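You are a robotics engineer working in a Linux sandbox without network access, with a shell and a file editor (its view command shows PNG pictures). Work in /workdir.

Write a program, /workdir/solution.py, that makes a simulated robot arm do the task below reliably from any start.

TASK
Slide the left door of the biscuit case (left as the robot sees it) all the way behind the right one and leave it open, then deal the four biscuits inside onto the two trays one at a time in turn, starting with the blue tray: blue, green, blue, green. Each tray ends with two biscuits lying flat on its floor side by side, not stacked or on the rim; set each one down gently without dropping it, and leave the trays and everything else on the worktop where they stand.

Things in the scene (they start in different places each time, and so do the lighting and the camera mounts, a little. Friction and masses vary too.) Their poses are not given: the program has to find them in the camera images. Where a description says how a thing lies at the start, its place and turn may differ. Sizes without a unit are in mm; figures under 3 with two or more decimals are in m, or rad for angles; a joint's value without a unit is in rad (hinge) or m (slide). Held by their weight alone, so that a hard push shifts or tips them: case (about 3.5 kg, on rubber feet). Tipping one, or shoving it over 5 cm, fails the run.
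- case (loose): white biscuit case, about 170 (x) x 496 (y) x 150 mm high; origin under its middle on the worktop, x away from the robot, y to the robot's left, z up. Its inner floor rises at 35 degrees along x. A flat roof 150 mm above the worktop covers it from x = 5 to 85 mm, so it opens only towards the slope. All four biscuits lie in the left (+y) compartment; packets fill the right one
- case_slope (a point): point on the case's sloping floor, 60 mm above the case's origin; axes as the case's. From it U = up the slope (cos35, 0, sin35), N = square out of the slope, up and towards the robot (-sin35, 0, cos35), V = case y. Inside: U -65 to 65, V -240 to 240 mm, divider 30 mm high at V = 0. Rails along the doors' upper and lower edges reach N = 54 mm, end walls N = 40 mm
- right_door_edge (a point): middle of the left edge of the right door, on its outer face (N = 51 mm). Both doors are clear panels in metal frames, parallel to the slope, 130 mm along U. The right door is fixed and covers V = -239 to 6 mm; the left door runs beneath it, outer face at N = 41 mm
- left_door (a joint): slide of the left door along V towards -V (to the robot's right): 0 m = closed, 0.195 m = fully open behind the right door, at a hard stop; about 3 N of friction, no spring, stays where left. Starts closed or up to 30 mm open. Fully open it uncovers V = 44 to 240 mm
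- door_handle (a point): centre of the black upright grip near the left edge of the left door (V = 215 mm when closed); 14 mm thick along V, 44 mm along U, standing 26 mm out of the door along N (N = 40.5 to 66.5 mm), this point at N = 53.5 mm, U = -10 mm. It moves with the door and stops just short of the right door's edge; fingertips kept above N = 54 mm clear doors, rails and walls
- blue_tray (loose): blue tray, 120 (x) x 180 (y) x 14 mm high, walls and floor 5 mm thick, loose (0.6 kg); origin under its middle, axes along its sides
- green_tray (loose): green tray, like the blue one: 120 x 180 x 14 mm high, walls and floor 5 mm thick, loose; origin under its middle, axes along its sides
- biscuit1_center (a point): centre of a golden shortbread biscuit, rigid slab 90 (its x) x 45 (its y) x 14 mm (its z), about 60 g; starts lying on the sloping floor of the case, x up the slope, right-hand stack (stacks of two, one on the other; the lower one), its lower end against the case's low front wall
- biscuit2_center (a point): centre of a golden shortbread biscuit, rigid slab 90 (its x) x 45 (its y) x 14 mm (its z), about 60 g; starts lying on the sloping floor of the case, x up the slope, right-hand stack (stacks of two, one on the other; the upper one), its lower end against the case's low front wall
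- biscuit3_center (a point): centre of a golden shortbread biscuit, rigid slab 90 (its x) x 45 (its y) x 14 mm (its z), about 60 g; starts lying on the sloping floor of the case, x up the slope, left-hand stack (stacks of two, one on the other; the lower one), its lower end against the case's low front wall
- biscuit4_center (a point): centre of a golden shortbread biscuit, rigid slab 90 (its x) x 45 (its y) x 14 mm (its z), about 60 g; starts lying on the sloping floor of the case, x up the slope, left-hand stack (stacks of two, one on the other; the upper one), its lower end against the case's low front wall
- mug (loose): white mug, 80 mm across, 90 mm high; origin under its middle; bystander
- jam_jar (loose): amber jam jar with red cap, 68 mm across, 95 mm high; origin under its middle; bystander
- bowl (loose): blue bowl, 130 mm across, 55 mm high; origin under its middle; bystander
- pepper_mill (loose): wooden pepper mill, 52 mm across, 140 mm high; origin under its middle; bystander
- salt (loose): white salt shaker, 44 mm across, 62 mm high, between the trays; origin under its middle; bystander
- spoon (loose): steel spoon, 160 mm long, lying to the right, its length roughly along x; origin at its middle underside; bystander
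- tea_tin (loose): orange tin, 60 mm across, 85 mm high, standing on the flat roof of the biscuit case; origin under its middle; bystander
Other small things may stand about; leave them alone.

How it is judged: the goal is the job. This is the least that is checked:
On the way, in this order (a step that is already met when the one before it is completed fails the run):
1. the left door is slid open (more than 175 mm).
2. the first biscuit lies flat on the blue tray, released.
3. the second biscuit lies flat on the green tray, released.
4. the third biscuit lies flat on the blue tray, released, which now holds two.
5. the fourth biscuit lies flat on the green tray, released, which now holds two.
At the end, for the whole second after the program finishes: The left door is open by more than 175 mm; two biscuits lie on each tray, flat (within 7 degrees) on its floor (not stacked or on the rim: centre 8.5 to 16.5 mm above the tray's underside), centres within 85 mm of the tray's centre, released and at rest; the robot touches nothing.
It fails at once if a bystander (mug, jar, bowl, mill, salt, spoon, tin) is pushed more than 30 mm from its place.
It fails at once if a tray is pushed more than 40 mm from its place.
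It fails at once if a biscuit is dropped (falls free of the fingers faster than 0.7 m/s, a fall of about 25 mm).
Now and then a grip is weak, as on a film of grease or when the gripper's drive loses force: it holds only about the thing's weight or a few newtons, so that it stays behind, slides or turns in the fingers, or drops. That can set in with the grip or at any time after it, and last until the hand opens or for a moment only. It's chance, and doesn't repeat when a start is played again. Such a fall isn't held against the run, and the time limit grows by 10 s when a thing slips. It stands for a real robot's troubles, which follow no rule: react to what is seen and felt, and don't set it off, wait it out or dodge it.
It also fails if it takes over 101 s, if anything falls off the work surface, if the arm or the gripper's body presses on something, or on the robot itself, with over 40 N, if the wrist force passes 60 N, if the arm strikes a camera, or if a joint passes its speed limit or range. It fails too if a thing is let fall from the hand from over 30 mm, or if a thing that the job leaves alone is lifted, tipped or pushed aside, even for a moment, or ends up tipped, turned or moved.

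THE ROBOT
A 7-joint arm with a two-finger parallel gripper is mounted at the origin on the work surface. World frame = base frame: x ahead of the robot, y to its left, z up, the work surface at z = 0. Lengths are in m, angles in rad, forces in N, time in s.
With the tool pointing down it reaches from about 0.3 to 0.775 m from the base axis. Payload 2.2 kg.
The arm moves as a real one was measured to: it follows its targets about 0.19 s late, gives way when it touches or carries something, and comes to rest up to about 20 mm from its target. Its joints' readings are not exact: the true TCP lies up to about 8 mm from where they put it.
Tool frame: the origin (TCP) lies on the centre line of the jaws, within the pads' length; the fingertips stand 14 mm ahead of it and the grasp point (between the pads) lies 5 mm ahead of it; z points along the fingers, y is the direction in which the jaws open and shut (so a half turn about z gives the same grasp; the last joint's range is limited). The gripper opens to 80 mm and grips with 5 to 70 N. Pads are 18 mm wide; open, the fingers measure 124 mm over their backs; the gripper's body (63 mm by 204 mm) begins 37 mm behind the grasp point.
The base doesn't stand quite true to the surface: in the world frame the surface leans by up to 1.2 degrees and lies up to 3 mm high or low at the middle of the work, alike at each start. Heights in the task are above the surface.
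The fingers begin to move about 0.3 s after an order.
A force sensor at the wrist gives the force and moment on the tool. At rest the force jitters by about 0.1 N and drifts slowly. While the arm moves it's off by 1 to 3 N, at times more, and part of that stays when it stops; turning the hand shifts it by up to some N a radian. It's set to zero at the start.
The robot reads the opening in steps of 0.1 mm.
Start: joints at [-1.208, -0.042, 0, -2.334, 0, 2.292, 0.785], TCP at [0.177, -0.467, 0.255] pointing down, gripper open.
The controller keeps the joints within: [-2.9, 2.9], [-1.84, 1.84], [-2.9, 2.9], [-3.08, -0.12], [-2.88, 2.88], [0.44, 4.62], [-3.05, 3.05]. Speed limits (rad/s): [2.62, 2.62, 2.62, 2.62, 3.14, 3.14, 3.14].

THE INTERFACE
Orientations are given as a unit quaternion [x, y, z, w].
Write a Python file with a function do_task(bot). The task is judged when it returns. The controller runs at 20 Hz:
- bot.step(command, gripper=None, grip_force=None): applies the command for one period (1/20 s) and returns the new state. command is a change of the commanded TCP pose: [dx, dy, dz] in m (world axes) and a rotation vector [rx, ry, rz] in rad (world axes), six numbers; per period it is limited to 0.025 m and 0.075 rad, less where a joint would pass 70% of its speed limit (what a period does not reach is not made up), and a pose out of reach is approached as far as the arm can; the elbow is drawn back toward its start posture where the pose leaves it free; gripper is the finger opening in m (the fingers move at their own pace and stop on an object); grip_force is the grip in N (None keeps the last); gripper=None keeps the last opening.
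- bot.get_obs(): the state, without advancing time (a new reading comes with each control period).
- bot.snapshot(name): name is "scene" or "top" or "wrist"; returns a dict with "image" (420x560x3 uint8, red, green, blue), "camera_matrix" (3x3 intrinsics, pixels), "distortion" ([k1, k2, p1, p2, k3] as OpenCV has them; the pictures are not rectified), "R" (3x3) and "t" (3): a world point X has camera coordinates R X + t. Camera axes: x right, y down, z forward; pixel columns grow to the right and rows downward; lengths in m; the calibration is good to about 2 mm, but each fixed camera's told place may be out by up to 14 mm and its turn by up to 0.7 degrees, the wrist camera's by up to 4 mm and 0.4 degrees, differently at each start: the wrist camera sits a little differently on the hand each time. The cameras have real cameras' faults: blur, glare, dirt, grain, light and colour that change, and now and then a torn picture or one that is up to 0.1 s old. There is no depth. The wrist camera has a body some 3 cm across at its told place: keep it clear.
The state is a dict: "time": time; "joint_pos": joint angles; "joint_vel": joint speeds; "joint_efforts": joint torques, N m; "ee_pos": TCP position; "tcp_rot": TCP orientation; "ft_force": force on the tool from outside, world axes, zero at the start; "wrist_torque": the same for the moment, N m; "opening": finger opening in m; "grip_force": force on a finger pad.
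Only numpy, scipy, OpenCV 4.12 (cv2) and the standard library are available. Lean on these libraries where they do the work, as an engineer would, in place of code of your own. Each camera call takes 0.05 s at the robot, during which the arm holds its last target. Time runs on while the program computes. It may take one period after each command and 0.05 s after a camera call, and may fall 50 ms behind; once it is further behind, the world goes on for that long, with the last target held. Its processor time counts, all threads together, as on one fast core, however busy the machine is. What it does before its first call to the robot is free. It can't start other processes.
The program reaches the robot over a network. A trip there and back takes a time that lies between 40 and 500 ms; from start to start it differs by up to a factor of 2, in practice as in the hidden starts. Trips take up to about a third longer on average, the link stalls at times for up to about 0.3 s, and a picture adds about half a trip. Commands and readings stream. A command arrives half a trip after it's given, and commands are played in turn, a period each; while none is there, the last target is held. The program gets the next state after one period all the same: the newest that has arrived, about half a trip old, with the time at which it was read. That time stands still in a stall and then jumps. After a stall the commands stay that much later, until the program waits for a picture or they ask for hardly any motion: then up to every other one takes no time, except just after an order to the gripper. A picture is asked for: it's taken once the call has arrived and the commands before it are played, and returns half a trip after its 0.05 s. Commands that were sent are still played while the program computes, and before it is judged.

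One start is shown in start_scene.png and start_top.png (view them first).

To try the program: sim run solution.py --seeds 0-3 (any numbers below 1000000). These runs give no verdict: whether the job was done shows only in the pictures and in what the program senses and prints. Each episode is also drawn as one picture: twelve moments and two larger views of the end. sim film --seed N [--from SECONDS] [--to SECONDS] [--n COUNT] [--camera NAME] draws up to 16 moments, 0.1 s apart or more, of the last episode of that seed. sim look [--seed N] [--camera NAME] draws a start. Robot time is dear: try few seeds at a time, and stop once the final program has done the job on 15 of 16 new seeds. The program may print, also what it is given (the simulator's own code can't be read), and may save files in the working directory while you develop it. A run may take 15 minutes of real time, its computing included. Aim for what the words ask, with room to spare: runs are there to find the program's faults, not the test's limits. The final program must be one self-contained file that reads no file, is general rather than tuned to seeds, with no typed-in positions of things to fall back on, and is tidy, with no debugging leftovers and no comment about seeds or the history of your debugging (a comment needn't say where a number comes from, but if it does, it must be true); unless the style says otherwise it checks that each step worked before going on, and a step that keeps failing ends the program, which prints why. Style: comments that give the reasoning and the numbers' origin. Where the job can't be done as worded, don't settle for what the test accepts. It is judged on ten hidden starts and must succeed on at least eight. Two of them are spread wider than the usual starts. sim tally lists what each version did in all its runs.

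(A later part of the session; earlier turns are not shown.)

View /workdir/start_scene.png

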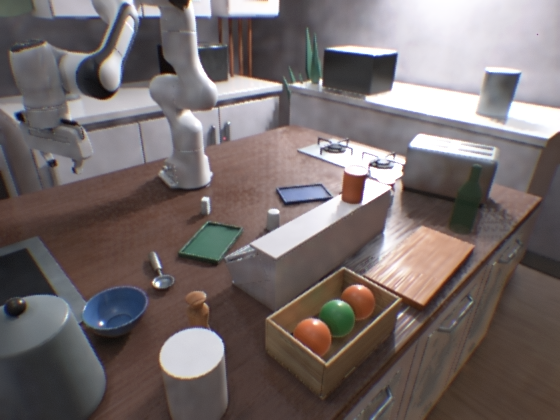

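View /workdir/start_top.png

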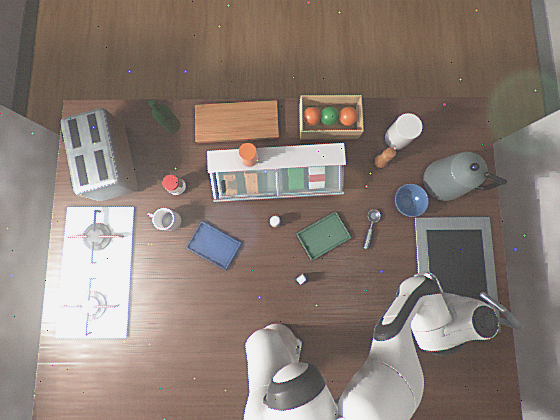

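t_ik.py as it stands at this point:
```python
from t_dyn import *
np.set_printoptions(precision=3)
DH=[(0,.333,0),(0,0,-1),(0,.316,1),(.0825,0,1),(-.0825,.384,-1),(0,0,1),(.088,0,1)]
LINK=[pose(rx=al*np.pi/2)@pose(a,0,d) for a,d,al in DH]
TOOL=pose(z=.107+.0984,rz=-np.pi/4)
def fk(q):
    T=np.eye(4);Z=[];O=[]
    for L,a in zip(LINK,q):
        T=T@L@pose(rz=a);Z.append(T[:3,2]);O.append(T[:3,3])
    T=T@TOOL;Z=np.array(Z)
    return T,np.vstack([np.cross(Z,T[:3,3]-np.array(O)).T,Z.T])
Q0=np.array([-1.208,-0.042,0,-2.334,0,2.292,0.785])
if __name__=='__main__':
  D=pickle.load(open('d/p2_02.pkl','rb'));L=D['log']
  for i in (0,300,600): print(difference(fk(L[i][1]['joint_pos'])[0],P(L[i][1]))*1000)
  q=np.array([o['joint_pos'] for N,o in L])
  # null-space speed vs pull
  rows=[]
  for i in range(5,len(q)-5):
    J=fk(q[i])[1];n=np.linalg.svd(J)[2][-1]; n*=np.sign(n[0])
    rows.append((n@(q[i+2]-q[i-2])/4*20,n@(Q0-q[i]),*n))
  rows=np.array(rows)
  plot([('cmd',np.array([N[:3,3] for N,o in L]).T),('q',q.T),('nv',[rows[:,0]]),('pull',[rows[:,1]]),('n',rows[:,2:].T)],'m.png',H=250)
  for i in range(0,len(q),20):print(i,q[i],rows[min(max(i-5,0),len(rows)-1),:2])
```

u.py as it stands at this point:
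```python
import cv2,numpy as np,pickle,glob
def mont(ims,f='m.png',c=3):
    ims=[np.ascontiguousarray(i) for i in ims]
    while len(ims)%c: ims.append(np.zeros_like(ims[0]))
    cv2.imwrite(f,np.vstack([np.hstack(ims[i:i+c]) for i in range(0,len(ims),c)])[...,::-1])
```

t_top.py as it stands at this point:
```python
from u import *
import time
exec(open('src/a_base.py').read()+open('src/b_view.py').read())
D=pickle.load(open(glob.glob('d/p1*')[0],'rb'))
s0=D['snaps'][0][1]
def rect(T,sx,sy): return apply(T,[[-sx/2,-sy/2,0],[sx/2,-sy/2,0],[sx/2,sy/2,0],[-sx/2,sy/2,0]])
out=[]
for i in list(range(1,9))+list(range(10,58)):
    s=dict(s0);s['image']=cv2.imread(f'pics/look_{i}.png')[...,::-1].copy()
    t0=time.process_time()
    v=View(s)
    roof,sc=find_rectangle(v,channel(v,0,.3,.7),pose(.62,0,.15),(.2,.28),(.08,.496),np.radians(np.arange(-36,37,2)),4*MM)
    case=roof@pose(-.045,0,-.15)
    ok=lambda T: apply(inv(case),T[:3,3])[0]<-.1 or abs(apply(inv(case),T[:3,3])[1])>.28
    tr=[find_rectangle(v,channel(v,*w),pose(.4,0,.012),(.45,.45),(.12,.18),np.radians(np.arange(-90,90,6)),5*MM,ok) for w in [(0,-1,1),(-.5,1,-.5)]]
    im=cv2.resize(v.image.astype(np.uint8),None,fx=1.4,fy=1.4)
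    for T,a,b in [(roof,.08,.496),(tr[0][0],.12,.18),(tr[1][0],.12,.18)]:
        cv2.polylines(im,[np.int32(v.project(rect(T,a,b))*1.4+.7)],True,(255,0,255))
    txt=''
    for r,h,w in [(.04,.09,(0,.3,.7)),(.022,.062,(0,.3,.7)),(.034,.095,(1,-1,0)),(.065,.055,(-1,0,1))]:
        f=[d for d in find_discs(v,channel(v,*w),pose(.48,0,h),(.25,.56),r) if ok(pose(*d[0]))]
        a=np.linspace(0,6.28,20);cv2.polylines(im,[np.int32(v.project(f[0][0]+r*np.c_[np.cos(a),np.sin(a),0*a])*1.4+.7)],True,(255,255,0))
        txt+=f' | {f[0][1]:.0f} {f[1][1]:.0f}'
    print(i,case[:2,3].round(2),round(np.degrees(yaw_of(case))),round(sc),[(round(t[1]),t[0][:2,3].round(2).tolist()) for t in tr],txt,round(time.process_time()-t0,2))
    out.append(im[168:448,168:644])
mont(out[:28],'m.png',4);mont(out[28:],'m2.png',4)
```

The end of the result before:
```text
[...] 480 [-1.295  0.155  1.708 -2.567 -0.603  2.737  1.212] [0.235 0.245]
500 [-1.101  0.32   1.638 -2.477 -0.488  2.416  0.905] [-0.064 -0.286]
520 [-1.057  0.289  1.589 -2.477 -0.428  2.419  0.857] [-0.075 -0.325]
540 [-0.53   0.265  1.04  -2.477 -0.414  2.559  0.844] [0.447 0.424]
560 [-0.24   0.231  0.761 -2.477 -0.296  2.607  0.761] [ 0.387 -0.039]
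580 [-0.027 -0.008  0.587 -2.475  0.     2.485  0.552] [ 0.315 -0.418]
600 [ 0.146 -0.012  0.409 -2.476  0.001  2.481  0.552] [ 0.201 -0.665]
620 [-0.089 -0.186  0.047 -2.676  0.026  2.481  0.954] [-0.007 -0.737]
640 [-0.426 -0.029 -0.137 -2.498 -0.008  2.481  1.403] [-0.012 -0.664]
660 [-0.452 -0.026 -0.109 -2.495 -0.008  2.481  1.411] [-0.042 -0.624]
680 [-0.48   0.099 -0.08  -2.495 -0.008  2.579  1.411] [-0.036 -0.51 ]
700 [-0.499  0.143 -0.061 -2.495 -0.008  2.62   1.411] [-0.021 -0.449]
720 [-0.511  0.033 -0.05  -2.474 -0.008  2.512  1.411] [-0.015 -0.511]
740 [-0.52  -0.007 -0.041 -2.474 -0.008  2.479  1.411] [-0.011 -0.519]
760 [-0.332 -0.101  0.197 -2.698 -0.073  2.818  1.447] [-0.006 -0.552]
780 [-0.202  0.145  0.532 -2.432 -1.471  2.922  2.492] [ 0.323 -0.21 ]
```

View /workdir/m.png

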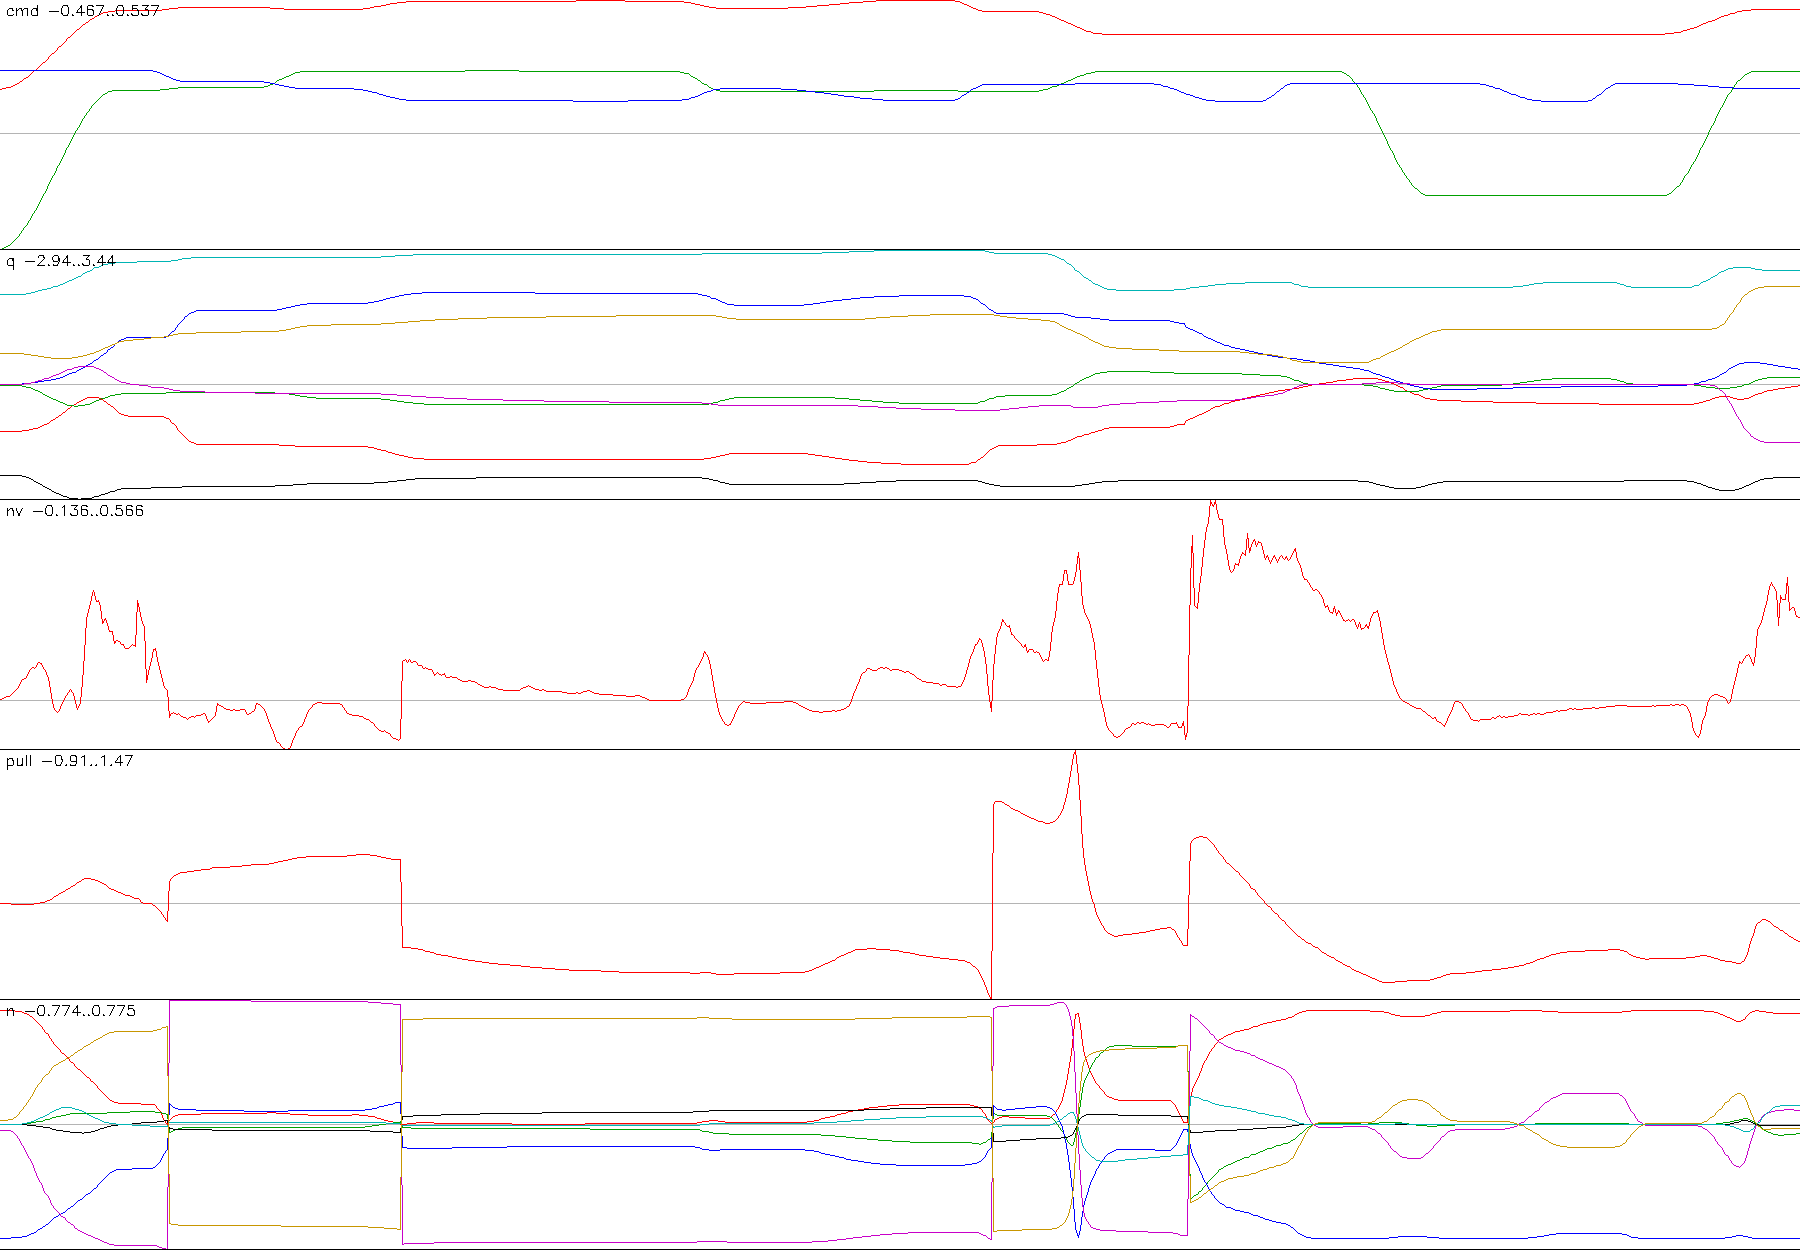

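```bash
cd /workdir; cat > t_ik2.py <<'E'
from t_ik import *
L=pickle.load(open('d/p2_02.pkl','rb'))['log']
q=np.array([o['joint_pos'] for N,o in L]);qv=np.array([o['joint_vel'] for N,o in L])
A=[];b=[]
for i in range(115,len(q)-5):
    J=fk(q[i])[1];n=np.linalg.svd(J)[2][-1]
    A.append(n*(Q0-q[i]));b.append(n@qv[i])
A=np.array(A);b=np.array(b)
r=least_squares(lambda w:A@w-b,np.zeros(7),loss='soft_l1',f_scale=.01);print(r.x,np.median(abs(r.fun)))
plot([('nv',[abs(b),np.sign(b)*(A@r.x),np.sign(b)*A[:,2]*.3])],'m.png',H=500)
E
python3 t_ik2.py
```

View /workdir/m.png

```text
[-0.015  0.2    0.662  0.671  0.728  0.69  -0.063] 0.011354864412445653
```

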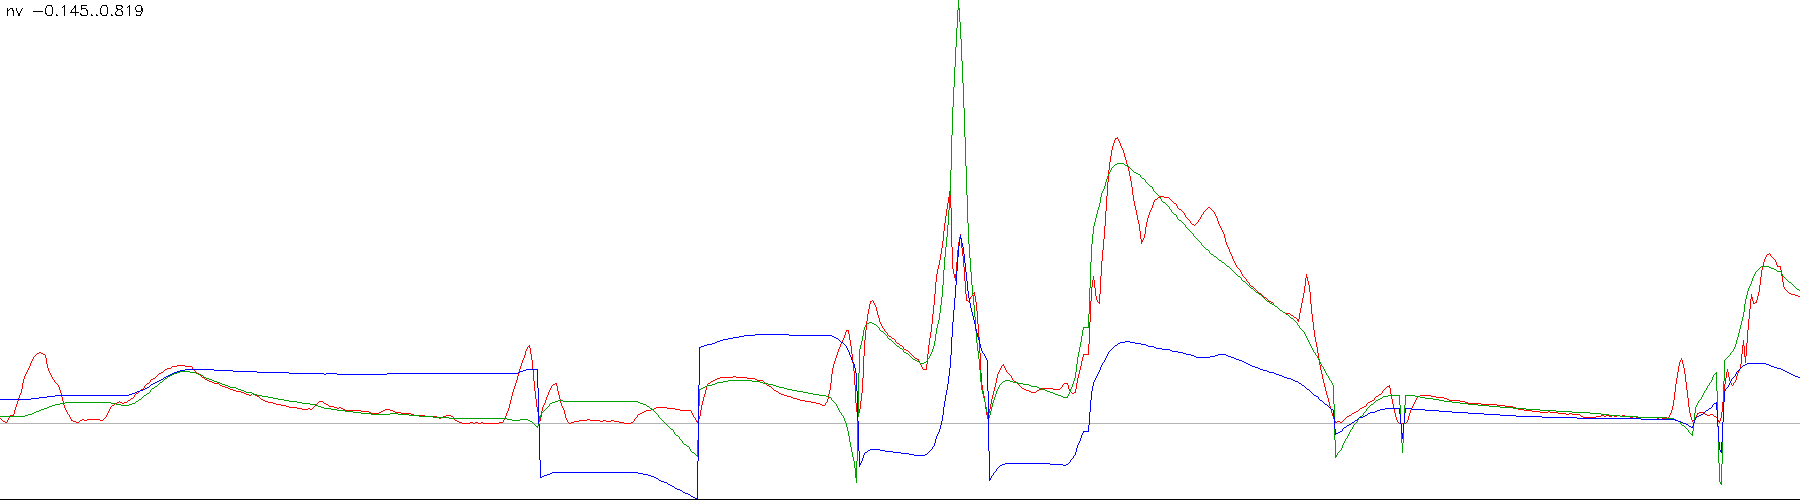

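```bash
cd /workdir; cat > t_ik3.py <<'E'
from t_ik import *
VM=np.array([2.62]*4+[3.14]*3)*.7*.05
def simcmd(L,k,w=np.array([0,1,1,1,1,1,0.]),gaps={}):
    qd=Q0.copy();out=[];prev=None;T,J=fk(qd)
    for i,(N,o) in enumerate(L):
        d=difference(N,prev) if prev is not None else np.zeros(6);prev=N
        G=moved(T,d)
        Jp=np.linalg.pinv(J);q=qd+(np.eye(7)-Jp@J)@(k*.05*w*(Q0-qd))+Jp@d
        for it in range(2):
            T,J=fk(q);q=q+np.linalg.pinv(J)@difference(G,T)
        s=max(1,np.max(abs(q-qd)/VM));qd=qd+(q-qd)/s;T,J=fk(qd);out.append(qd)
    return np.array(out)
if __name__=='__main__':
  L=pickle.load(open('d/p2_02.pkl','rb'))['log']
  q=np.array([o['joint_pos'] for N,o in L])
  for w in ([0,1,1,1,1,1,0],[0,0,1,1,1,1,0],[0,0,1,0,1,0,0]):
   for k in (.5,.6,.7,.8,1):
    qd=simcmd(L,k,np.array(w,float));print(w,k,np.abs(qd[:-6]-q[6:]).mean(0))
  qd=simcmd(L,.7)
  plot([(str(j),[qd[:-6,j]-q[6:,j]]) for j in range(7)],'m.png')
E
python3 t_ik3.py
```

View /workdir/m.png

```text
[0, 1, 1, 1, 1, 1, 0] 0.5 [0.034 0.025 0.033 0.016 0.018 0.023 0.026]
[0, 1, 1, 1, 1, 1, 0] 0.6 [0.021 0.026 0.02  0.016 0.025 0.023 0.033]
[0, 1, 1, 1, 1, 1, 0] 0.7 [0.02  0.027 0.02  0.017 0.032 0.024 0.04 ]
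[0, 1, 1, 1, 1, 1, 0] 0.8 [0.027 0.028 0.029 0.017 0.039 0.024 0.045]
[0, 1, 1, 1, 1, 1, 0] 1 [0.041 0.03  0.044 0.018 0.051 0.024 0.056]
[0, 0, 1, 1, 1, 1, 0] 0.5 [0.044 0.024 0.044 0.016 0.023 0.023 0.027]
[0, 0, 1, 1, 1, 1, 0] 0.6 [0.028 0.026 0.028 0.016 0.028 0.024 0.033]
[0, 0, 1, 1, 1, 1, 0] 0.7 [0.018 0.027 0.018 0.017 0.034 0.024 0.039]
[0, 0, 1, 1, 1, 1, 0] 0.8 [0.019 0.028 0.023 0.018 0.04  0.024 0.044]
[0, 0, 1, 1, 1, 1, 0] 1 [0.034 0.029 0.039 0.018 0.051 0.025 0.054]
[0, 0, 1, 0, 1, 0, 0] 0.5 [0.039 0.024 0.04  0.016 0.025 0.023 0.029]
[0, 0, 1, 0, 1, 0, 0] 0.6 [0.025 0.025 0.026 0.016 0.029 0.024 0.034]
[0, 0, 1, 0, 1, 0, 0] 0.7 [0.017 0.026 0.019 0.017 0.035 0.024 0.04 ]
[0, 0, 1, 0, 1, 0, 0] 0.8 [0.022 0.028 0.027 0.017 0.041 0.025 0.046]
[0, 0, 1, 0, 1, 0, 0] 1 [0.038 0.029 0.044 0.018 0.052 0.025 0.056]
```

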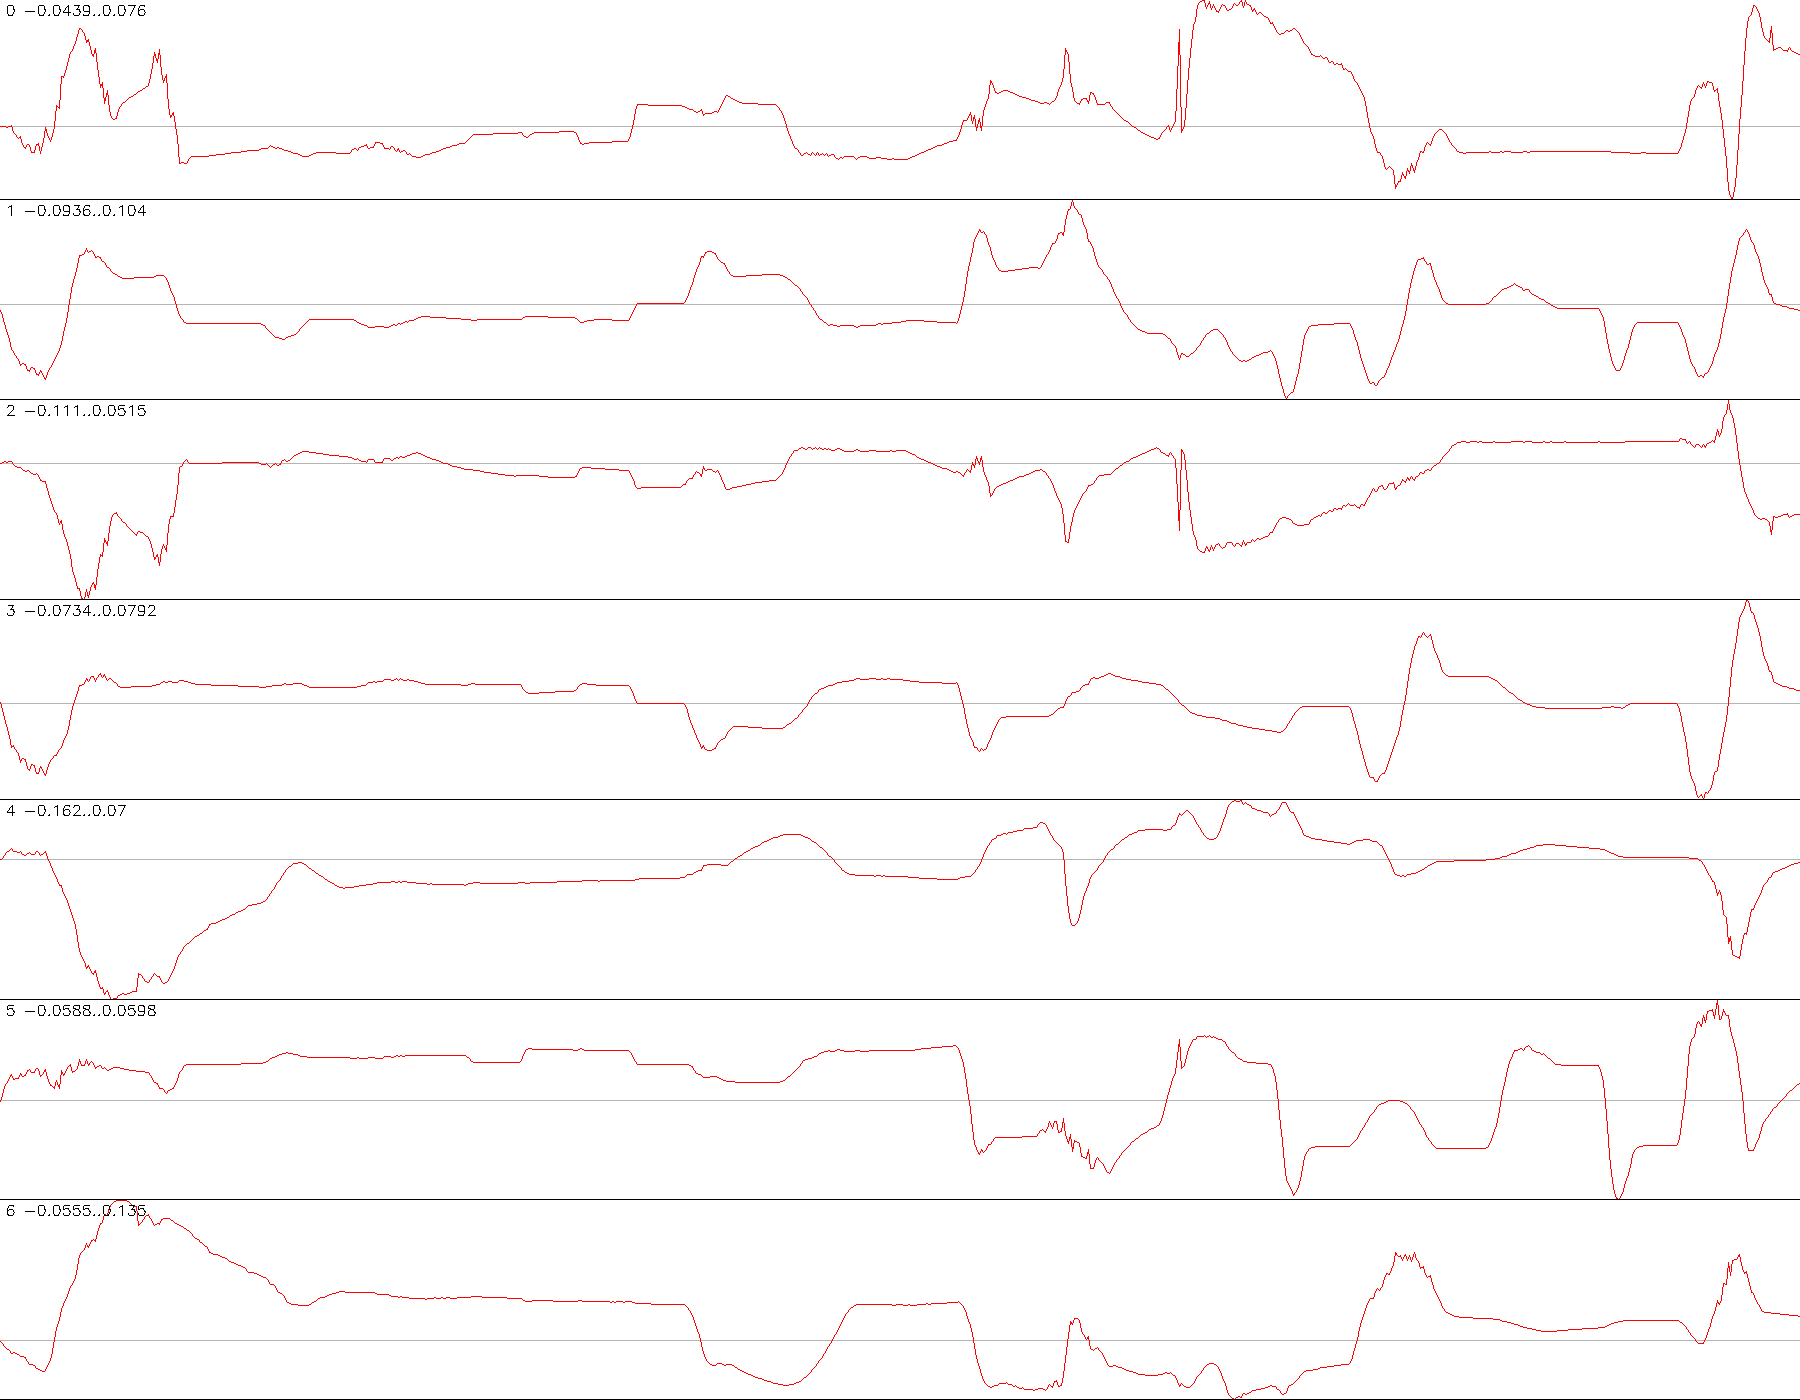

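```bash
cd /workdir; cat > t_ik4.py <<'E'
from t_ik3 import *
Ls=[pickle.load(open(f,'rb'))['log'] for f in sorted(glob.glob('d/p2*'))]+[[( (lambda T:T)(np.block([[Rotation.from_quat(qq).as_matrix(),p[:,None]],[np.zeros((1,3)),np.ones((1,1))]])),o) for p,qq,o in pickle.load(open(glob.glob('d/p1*')[0],'rb'))['log']]]
Ls[0]=Ls[0][:750]
data=[]
for L in Ls:
    qd=simcmd(L,.6);t=np.array([o['time'] for N,o in L])
    Js=np.array([fk(o['joint_pos'])[1] for N,o in L])
    q=np.array([o['joint_pos'] for N,o in L])
    # jitter of reading time within each unbroken stretch
    dt=t-np.arange(len(t))*.05; from scipy.ndimage import median_filter
    jit=dt-median_filter(dt,15,mode='nearest')
    data.append((qd,L,jit))
def plant(qd,tau,d,w2):
    q=Q0.copy();v=np.zeros(7);out=[]
    for c in qd:
        e=c-q; want=(e-np.clip(e,-d,d))/tau
        v=v+(want-v)*w2
        q=q+v*.05;out.append(q)
    return np.array(out)
def res(p,full=False):
    R=[]
    for k,(qd,L,jit) in enumerate(data):
        qm=plant(qd,p[:7],p[7:14],p[14]);n=np.arange(len(qd))
        qm=np.array([np.interp(n-p[15+k]+jit*20,n,qm[:,j]) for j in range(7)]).T
        qm[:,1]+=p[-1]
        e=np.array([difference(fk(a)[0],P(o)) for a,(N,o) in zip(qm[::3],L[::3])])*[1000,1000,1000,200,200,200]
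        R.append(e)
    return R if full else np.concatenate(R).ravel()
r=least_squares(res,np.r_[[.17]*7,[.015]*7,.7,[3]*len(data),0.005],loss='soft_l1',max_nfev=12,x_scale=np.r_[[.05]*7,[.003]*7,.1,[.5]*len(data),.002],diff_step=1e-2)
print(r.x);R=res(r.x,1);e=np.concatenate(R);print(np.median(abs(e),0),np.std(e,0))
plot([('p',np.clip(e[:,:3].T,-8,8)),('r',np.clip(e[:,3:].T*5,-30,30))],'m.png',H=400)
E
time python3 t_ik4.py
```

View /workdir/m.png

```text
[0.083 0.191 0.077 0.157 0.097 0.097 0.087 0.006 0.004 0.005 0.006 0.007 0.022 0.02  0.963 5.209 5.186 7.475 5.791 5.444 5.075 5.563 0.005]
[1.777 1.219 1.562 0.994 1.013 0.865] [2.978 3.251 2.615 1.49  1.415 2.523]

real	0m25.996s
user	0m29.251s
sys	0m0.105s
```

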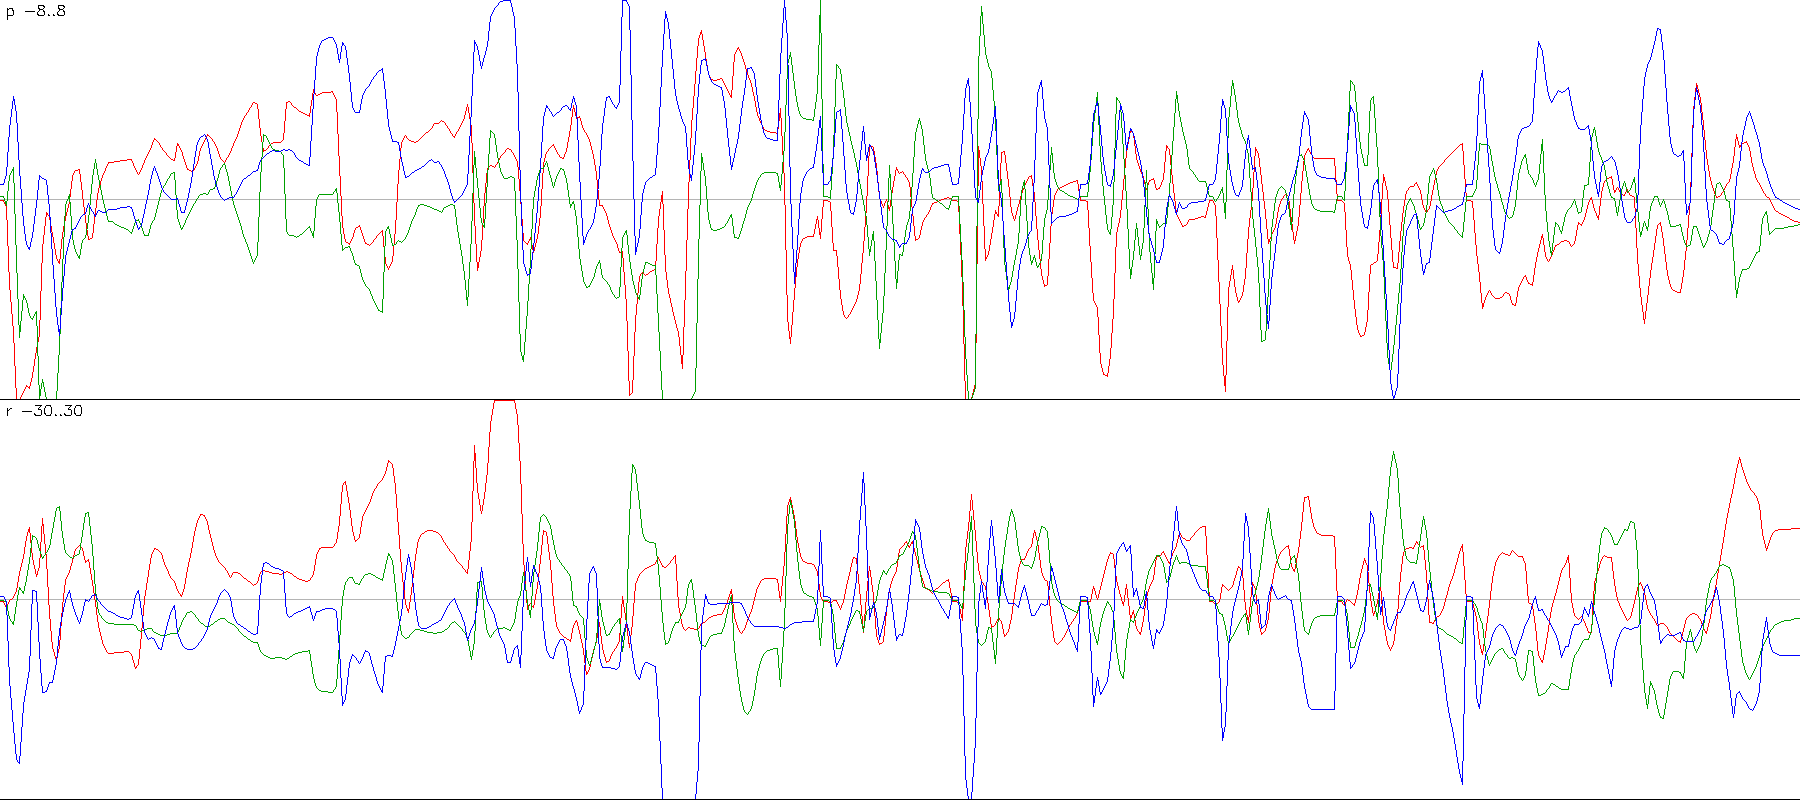

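```bash
cd /workdir; cat > t_ik5.py <<'E'
exec(open('t_ik4.py').read().split('def plant')[0])
JJ=[np.array([fk(a)[1] for a in d[0]]) for d in data]
KQ=np.array([40,30,50,25,35,25,10.]);BQ=np.array([4,6,5,5,3,2,1.])
MI=np.array([.8,1.5,.8,.8,.1,.1,.1])
def plant(qd,Js,p):
    f=p[:7];kx=np.repeat(p[7:9],3);bx=np.repeat(p[9:11],3)
    q=Q0.copy();v=np.zeros(7);out=[]
    for c,J in zip(qd,Js):
        K=np.diag(KQ)+J.T@(kx[:,None]*J);B=np.diag(BQ*p[11]+MI*p[12]*20)+J.T@(bx[:,None]*J)+K*.05
        t=K@(c-q)+MI*p[12]*20*v
        for it in range(4):
            for j in range(7):
                r=t[j]-B[j]@v+B[j,j]*v[j]; v[j]=(r-min(max(r,-f[j]),f[j]))/B[j,j]
        q=q+v*.05;out.append(q)
    return np.array(out)
def res(p,full=False):
    R=[]
    for k,(qd,L,jit) in enumerate(data):
        qm=plant(qd,JJ[k],p);n=np.arange(len(qd))
        qm=np.array([np.interp(n-p[13+k]+jit*20,n,qm[:,j]) for j in range(7)]).T
        qm[:,1]+=p[-1]
        e=np.array([difference(fk(a)[0],P(o)) for a,(N,o) in zip(qm[::3],L[::3])])*[1000,1000,1000,200,200,200]
        R.append(e)
    return R if full else np.concatenate(R).ravel()
x0=np.r_[.5,.7,.5,.8,.4,.5,.3,500,15,37,2,1,.5,[4]*len(data),0.005]
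r=least_squares(res,x0,loss='soft_l1',max_nfev=15,x_scale=x0,diff_step=1e-2,bounds=(0,np.inf))
print(r.x);R=res(r.x,1);e=np.concatenate(R);print(np.median(abs(e),0),np.std(e,0))
plot([('p',np.clip(e[:,:3].T,-8,8)),('r',np.clip(e[:,3:].T*5,-30,30))],'m.png',H=400)
E
time python3 t_ik5.py
```

View /workdir/m.png

```text
[  0.509   0.34    0.415   0.654   0.506   0.818   0.258 109.808   1.419   4.711   0.317   0.973   0.311   4.011   4.115   6.57    4.702   4.446   4.08    4.439   0.005]
[0.673 0.829 2.225 1.123 0.496 1.067] [1.652 3.293 2.241 1.349 0.853 2.071]

real	1m5.889s
user	1m10.050s
sys	0m0.125s
```

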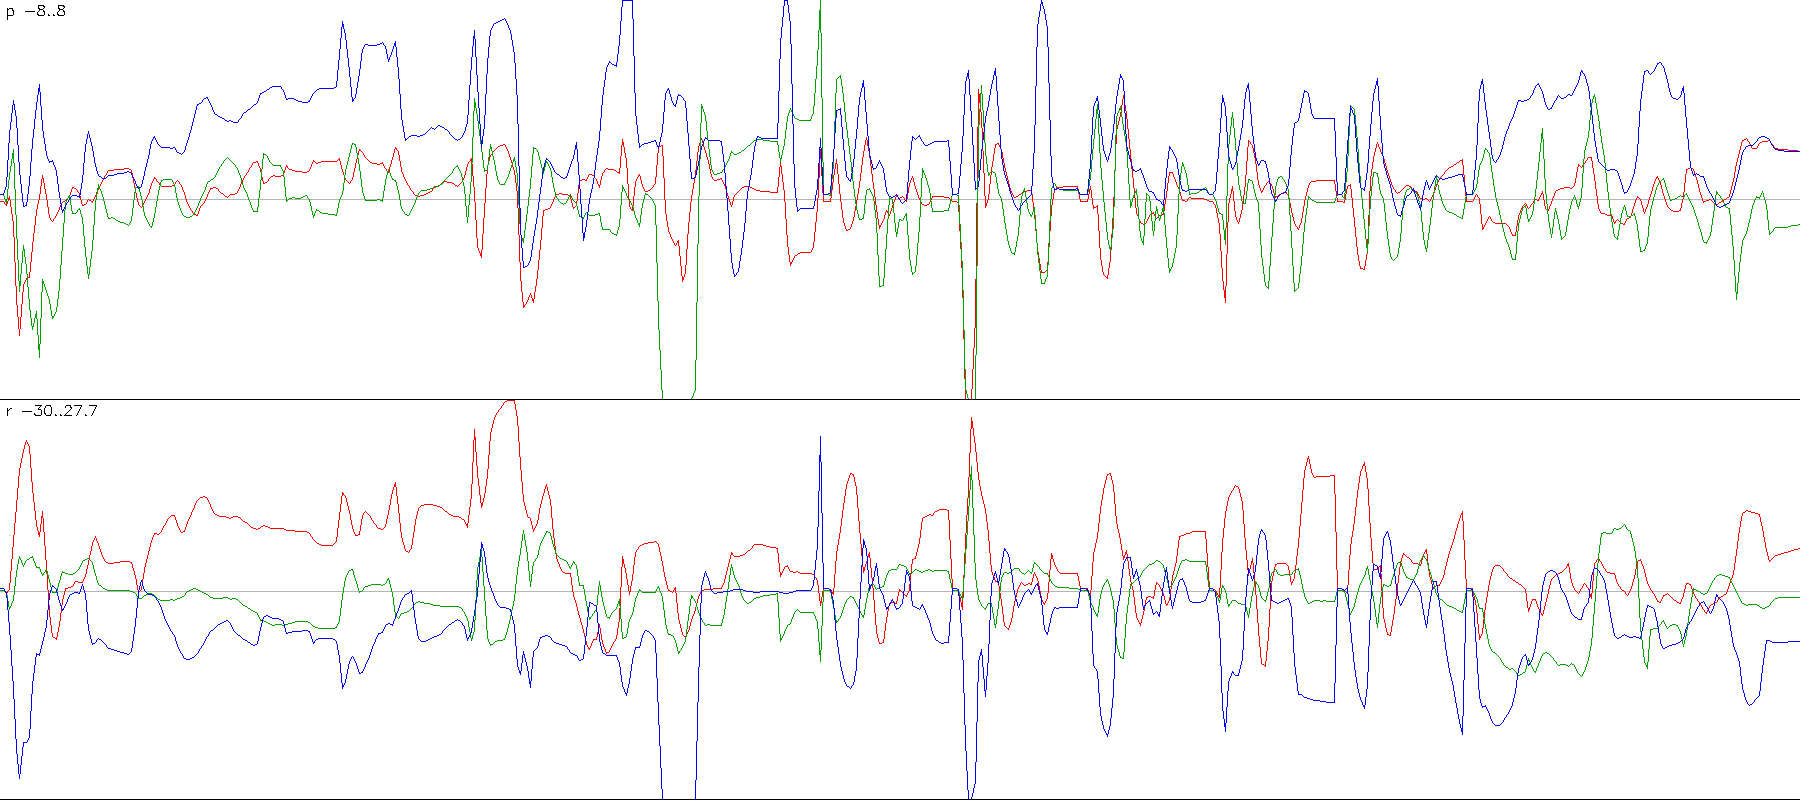

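```bash
cd /workdir; cat > t_top2.py <<'E'
from u import *
exec(open('src/a_base.py').read()+open('src/b_view.py').read())
D=pickle.load(open(glob.glob('d/p1*')[0],'rb'))
s0=D['snaps'][0][1]
def boxd(T,h,p):
    l=abs(apply(inv(T),p)[...,:2])-h; return np.linalg.norm(np.maximum(l,0),axis=-1)+np.minimum(l.max(-1),0)
bad=0
for i in list(range(1,9))+list(range(10,58)):
    s=dict(s0);s['image']=cv2.imread(f'pics/look_{i}.png')[...,::-1].copy()
    v=View(s)
    roof,sc=find_rectangle(v,channel(v,0,.3,.7),pose(.62,0,.15),(.2,.28),(.08,.496),np.radians(np.arange(-36,37,2)),4*MM)
    case=roof@pose(-.045,0,-.15)
    ok=lambda T: apply(inv(case),T[:3,3])[0]<-.1 or abs(apply(inv(case),T[:3,3])[1])>.28
    tr=[find_rectangle(v,channel(v,*w),pose(.4,0,.012),(.45,.45),(.12,.18),np.radians(np.arange(-90,90,6)),5*MM,ok)[0] for w in [(0,-1,1),(-.5,1,-.5)]]
    obs=[]
    for n,r,h,w,th in [('mug',.04,.09,(0,.3,.7),10),('salt',.022,.062,(0,.3,.7),25),('jar',.034,.095,(1,-1,0),15),('bowl',.065,.055,(-1,0,1),20)]:
        f=[d for d in find_discs(v,channel(v,*w),pose(.48,0,h),(.25,.56),r) if ok(pose(*d[0])) and d[1]>th and 0<min(boxd(T,np.array([.06,.09]),d[0]) for T in tr)-r+.005<.08]
        obs+=[(n,r,*d) for d in f]
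    txt=''
    for T in tr:
        best=(-1,)
        for ys in [(-.041,.025),(-.036,.036),(-.025,.041)]:
            c=[]
            for y in ys:
                H=T@pose(y=y);pts=apply(H,[[a,b,0] for a in(-.03,.03) for b in (-.102,.102)])
                c.append((boxd(case,np.array([.089,.248]),pts).min(),'case'))
                c+=[(boxd(H,np.array([.03,.102]),p)-r,n+f'{sc:.0f}') for n,r,p,sc in obs]
            best=max(best,min(c))
        txt+=f' {best[0]*1000:5.0f} {best[1]:8}'
    print(i,txt,[(n,round(sc),p[:2].round(2).tolist()) for n,r,p,sc in obs])
E
python3 t_top2.py
```

```text
1    -13 salt45     101 mug78    [('mug', 78, [0.48, 0.42]), ('mug', 23, [0.24, -0.48]), ('salt', 45, [0.32, -0.44])]
2     56 salt44      44 mug100   [('mug', 100, [0.46, 0.46]), ('mug', 11, [0.44, 0.51]), ('mug', 11, [0.52, 0.46]), ('mug', 10, [0.47, 0.5]), ('salt', 44, [0.45, -0.38]), ('salt', 31, [0.46, 0.43])]
3      3 salt42      94 case     [('salt', 42, [0.46, -0.38])]
4     14 mug12       21 case     [('mug', 64, [0.54, 0.35]), ('mug', 12, [0.6, 0.26])]
5     42 case        18 case     [('mug', 15, [0.51, -0.5]), ('salt', 33, [0.45, 0.36]), ('salt', 27, [0.46, -0.44])]
6     19 mug88       60 salt59   [('mug', 88, [0.44, 0.38]), ('mug', 14, [0.23, -0.12]), ('salt', 59, [0.52, -0.34]), ('salt', 31, [0.42, 0.35])]
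7    -15 case       -34 jar16    [('salt', 44, [0.5, -0.4]), ('jar', 16, [0.23, -0.24])]
8     35 mug79       37 mug12    [('mug', 79, [0.47, 0.42]), ('mug', 12, [0.35, -0.35]), ('salt', 36, [0.44, -0.39])]
10    136 case        58 mug82    [('mug', 82, [0.35, 0.41]), ('salt', 31, [0.36, 0.45])]
11     31 mug12       38 mug11    [('mug', 75, [0.47, 0.39]), ('mug', 12, [0.44, -0.35]), ('mug', 11, [0.4, 0.46]), ('salt', 66, [0.48, -0.37]), ('salt', 53, [0.49, 0.42]), ('salt', 32, [0.46, 0.36]), ('jar', 16, [0.53, -0.36])]
12     31 salt32      41 mug37    [('mug', 37, [0.24, -0.45]), ('mug', 10, [0.28, -0.49]), ('salt', 88, [0.23, -0.44]), ('salt', 32, [0.51, 0.4])]
13     -2 mug11      -15 case     [('mug', 11, [0.48, -0.02]), ('salt', 64, [0.48, -0.05]), ('salt', 59, [0.43, -0.38])]
14     63 mug15       25 salt85   [('mug', 89, [0.48, 0.41]), ('mug', 17, [0.23, -0.11]), ('mug', 15, [0.23, -0.07]), ('salt', 85, [0.43, 0.04]), ('salt', 53, [0.23, -0.1]), ('salt', 25, [0.46, 0.38])]
15    -20 case        47 salt73   [('salt', 73, [0.5, -0.03]), ('salt', 49, [0.5, -0.36])]
16    -25 case        56 salt46   [('salt', 89, [0.23, -0.46]), ('salt', 88, [0.51, 0.01]), ('salt', 46, [0.47, -0.38])]
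17     -3 case        -1 salt64   [('mug', 83, [0.52, 0.38]), ('salt', 64, [0.5, -0.01]), ('salt', 27, [0.49, 0.35])]
18     69 salt25      46 salt68   [('mug', 92, [0.51, 0.34]), ('salt', 68, [0.23, -0.12]), ('salt', 25, [0.48, 0.31])]
19     19 salt26      34 mug11    [('mug', 76, [0.47, 0.44]), ('mug', 11, [0.4, -0.38]), ('salt', 32, [0.49, -0.43]), ('salt', 26, [0.48, 0.4])]
20     15 case        54 mug11    [('mug', 12, [0.44, 0.0]), ('mug', 11, [0.45, -0.04]), ('salt', 83, [0.43, -0.03]), ('salt', 52, [0.36, -0.32])]
21      2 case        26 salt32   [('mug', 77, [0.49, 0.41]), ('salt', 97, [0.23, -0.09]), ('salt', 33, [0.48, 0.37]), ('salt', 32, [0.44, -0.37])]
22     84 case         9 salt40   [('mug', 95, [0.52, 0.46]), ('salt', 40, [0.52, 0.43])]
23     18 salt39      94 mug87    [('mug', 87, [0.44, 0.47]), ('salt', 39, [0.31, -0.39]), ('salt', 32, [0.44, 0.44]), ('bowl', 78, [0.52, -0.44])]
24     25 salt88      31 salt60   [('salt', 88, [0.45, 0.02]), ('salt', 60, [0.48, -0.39])]
25     18 mug66        1 salt64   [('mug', 66, [0.53, 0.38]), ('salt', 64, [0.44, 0.0])]
26     25 mug23        1 salt45   [('mug', 23, [0.6, 0.28]), ('salt', 45, [0.45, -0.42]), ('jar', 48, [0.6, 0.28])]
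27     -7 case        52 salt32   [('mug', 99, [0.52, 0.41]), ('mug', 24, [0.55, -0.5]), ('salt', 37, [0.37, -0.43]), ('salt', 32, [0.5, 0.38]), ('bowl', 54, [0.58, -0.5])]
28     18 case         7 salt41   [('mug', 83, [0.49, 0.42]), ('salt', 41, [0.48, -0.36]), ('salt', 34, [0.48, 0.38])]
29     40 case        18 mug66    [('mug', 66, [0.48, 0.42]), ('mug', 12, [0.23, -0.1])]
30     18 salt35      58 mug75    [('mug', 75, [0.46, 0.38]), ('salt', 35, [0.45, 0.41]), ('salt', 35, [0.43, -0.4])]
31     30 case        36 jar17    [('mug', 67, [0.42, 0.4]), ('mug', 10, [0.42, 0.44]), ('salt', 83, [0.4, -0.07]), ('salt', 47, [0.48, -0.4]), ('salt', 31, [0.42, 0.36]), ('jar', 17, [0.23, 0.26])]
32      3 mug102      -9 case     [('mug', 102, [0.38, 0.45]), ('mug', 27, [0.55, 0.41]), ('salt', 25, [0.36, 0.41]), ('bowl', 82, [0.58, -0.46])]
33     15 case         7 case     []
34     23 bowl54      41 case     [('mug', 21, [0.51, -0.48]), ('bowl', 54, [0.52, -0.47])]
35     28 case       -42 jar17    [('mug', 18, [0.23, -0.1]), ('salt', 77, [0.48, -0.06]), ('jar', 17, [0.23, -0.23])]
36     -7 case        56 salt73   [('mug', 78, [0.5, 0.36]), ('salt', 100, [0.47, -0.02]), ('salt', 73, [0.23, -0.1])]
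37     -5 salt35      45 bowl64   [('mug', 96, [0.47, 0.36]), ('mug', 17, [0.47, 0.41]), ('salt', 35, [0.45, 0.32]), ('bowl', 64, [0.52, -0.5])]
38     22 case        54 salt45   [('mug', 87, [0.5, 0.38]), ('mug', 15, [0.23, -0.06]), ('mug', 13, [0.23, -0.1]), ('mug', 13, [0.47, 0.04]), ('salt', 45, [0.51, -0.32]), ('salt', 43, [0.23, -0.07]), ('salt', 34, [0.48, 0.35])]
39     35 mug20      -15 case     [('mug', 75, [0.45, 0.41]), ('mug', 20, [0.51, -0.48]), ('salt', 45, [0.4, -0.45]), ('salt', 40, [0.45, 0.38]), ('bowl', 72, [0.5, -0.52])]
40     79 mug86       34 salt64   [('mug', 86, [0.51, 0.36]), ('salt', 64, [0.46, -0.02])]
41    -17 case       -34 case     [('mug', 98, [0.48, 0.37]), ('mug', 16, [0.23, -0.07]), ('mug', 11, [0.52, 0.4]), ('salt', 41, [0.47, 0.01]), ('salt', 39, [0.46, 0.4]), ('salt', 31, [0.47, 0.34]), ('salt', 27, [0.23, -0.1])]
42     52 salt40      39 mug26    [('mug', 93, [0.42, 0.41]), ('mug', 26, [0.57, 0.41]), ('mug', 10, [0.46, 0.43]), ('salt', 40, [0.43, -0.45]), ('salt', 28, [0.42, 0.38]), ('jar', 66, [0.57, 0.42])]
43     -0 salt33      39 case     [('mug', 58, [0.5, 0.42]), ('salt', 33, [0.44, -0.4])]
44    -33 case        10 case     [('mug', 15, [0.38, -0.29]), ('salt', 37, [0.46, -0.33])]
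45     67 salt25     -20 case     [('mug', 13, [0.45, 0.47]), ('mug', 12, [0.57, 0.36]), ('salt', 35, [0.51, 0.42]), ('salt', 25, [0.44, -0.43])]
46      9 salt46     -17 case     [('salt', 46, [0.45, -0.42])]
47     52 case        29 salt58   [('salt', 58, [0.43, -0.45])]
48     53 case        63 salt41   [('mug', 66, [0.49, 0.38]), ('mug', 54, [0.23, -0.47]), ('salt', 41, [0.5, -0.4]), ('salt', 32, [0.48, 0.34])]
49     23 salt35      85 case     [('salt', 35, [0.47, -0.42])]
50     31 salt43      40 case     [('salt', 43, [0.48, -0.39])]
51     28 salt48      14 salt30   [('mug', 91, [0.42, 0.43]), ('salt', 48, [0.45, -0.46]), ('salt', 30, [0.42, 0.39])]
52     28 bowl61      16 salt31   [('mug', 83, [0.52, 0.47]), ('mug', 45, [0.61, 0.38]), ('mug', 23, [0.55, -0.52]), ('salt', 40, [0.44, -0.44]), ('salt', 31, [0.51, 0.43]), ('jar', 61, [0.61, 0.4]), ('bowl', 61, [0.56, -0.5])]
53     39 case       -34 bowl54   [('mug', 71, [0.49, 0.46]), ('mug', 21, [0.5, -0.48]), ('salt', 28, [0.5, 0.42]), ('salt', 28, [0.52, -0.49]), ('salt', 26, [0.33, -0.43]), ('bowl', 54, [0.5, -0.47])]
54     57 salt44       7 salt28   [('mug', 72, [0.46, 0.45]), ('mug', 20, [0.52, -0.45]), ('mug', 15, [0.5, -0.42]), ('mug', 14, [0.4, 0.48]), ('salt', 44, [0.37, -0.4]), ('salt', 28, [0.46, 0.41]), ('bowl', 54, [0.52, -0.44])]
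55     74 salt33      32 case     [('mug', 17, [0.23, -0.08]), ('salt', 33, [0.47, -0.38])]
56     50 salt37       9 case     [('mug', 91, [0.46, 0.34]), ('mug', 15, [0.46, 0.39]), ('mug', 11, [0.45, -0.34]), ('salt', 69, [0.48, -0.33]), ('salt', 37, [0.45, 0.31])]
57     67 case       -21 case     [('salt', 68, [0.47, -0.04])]
```

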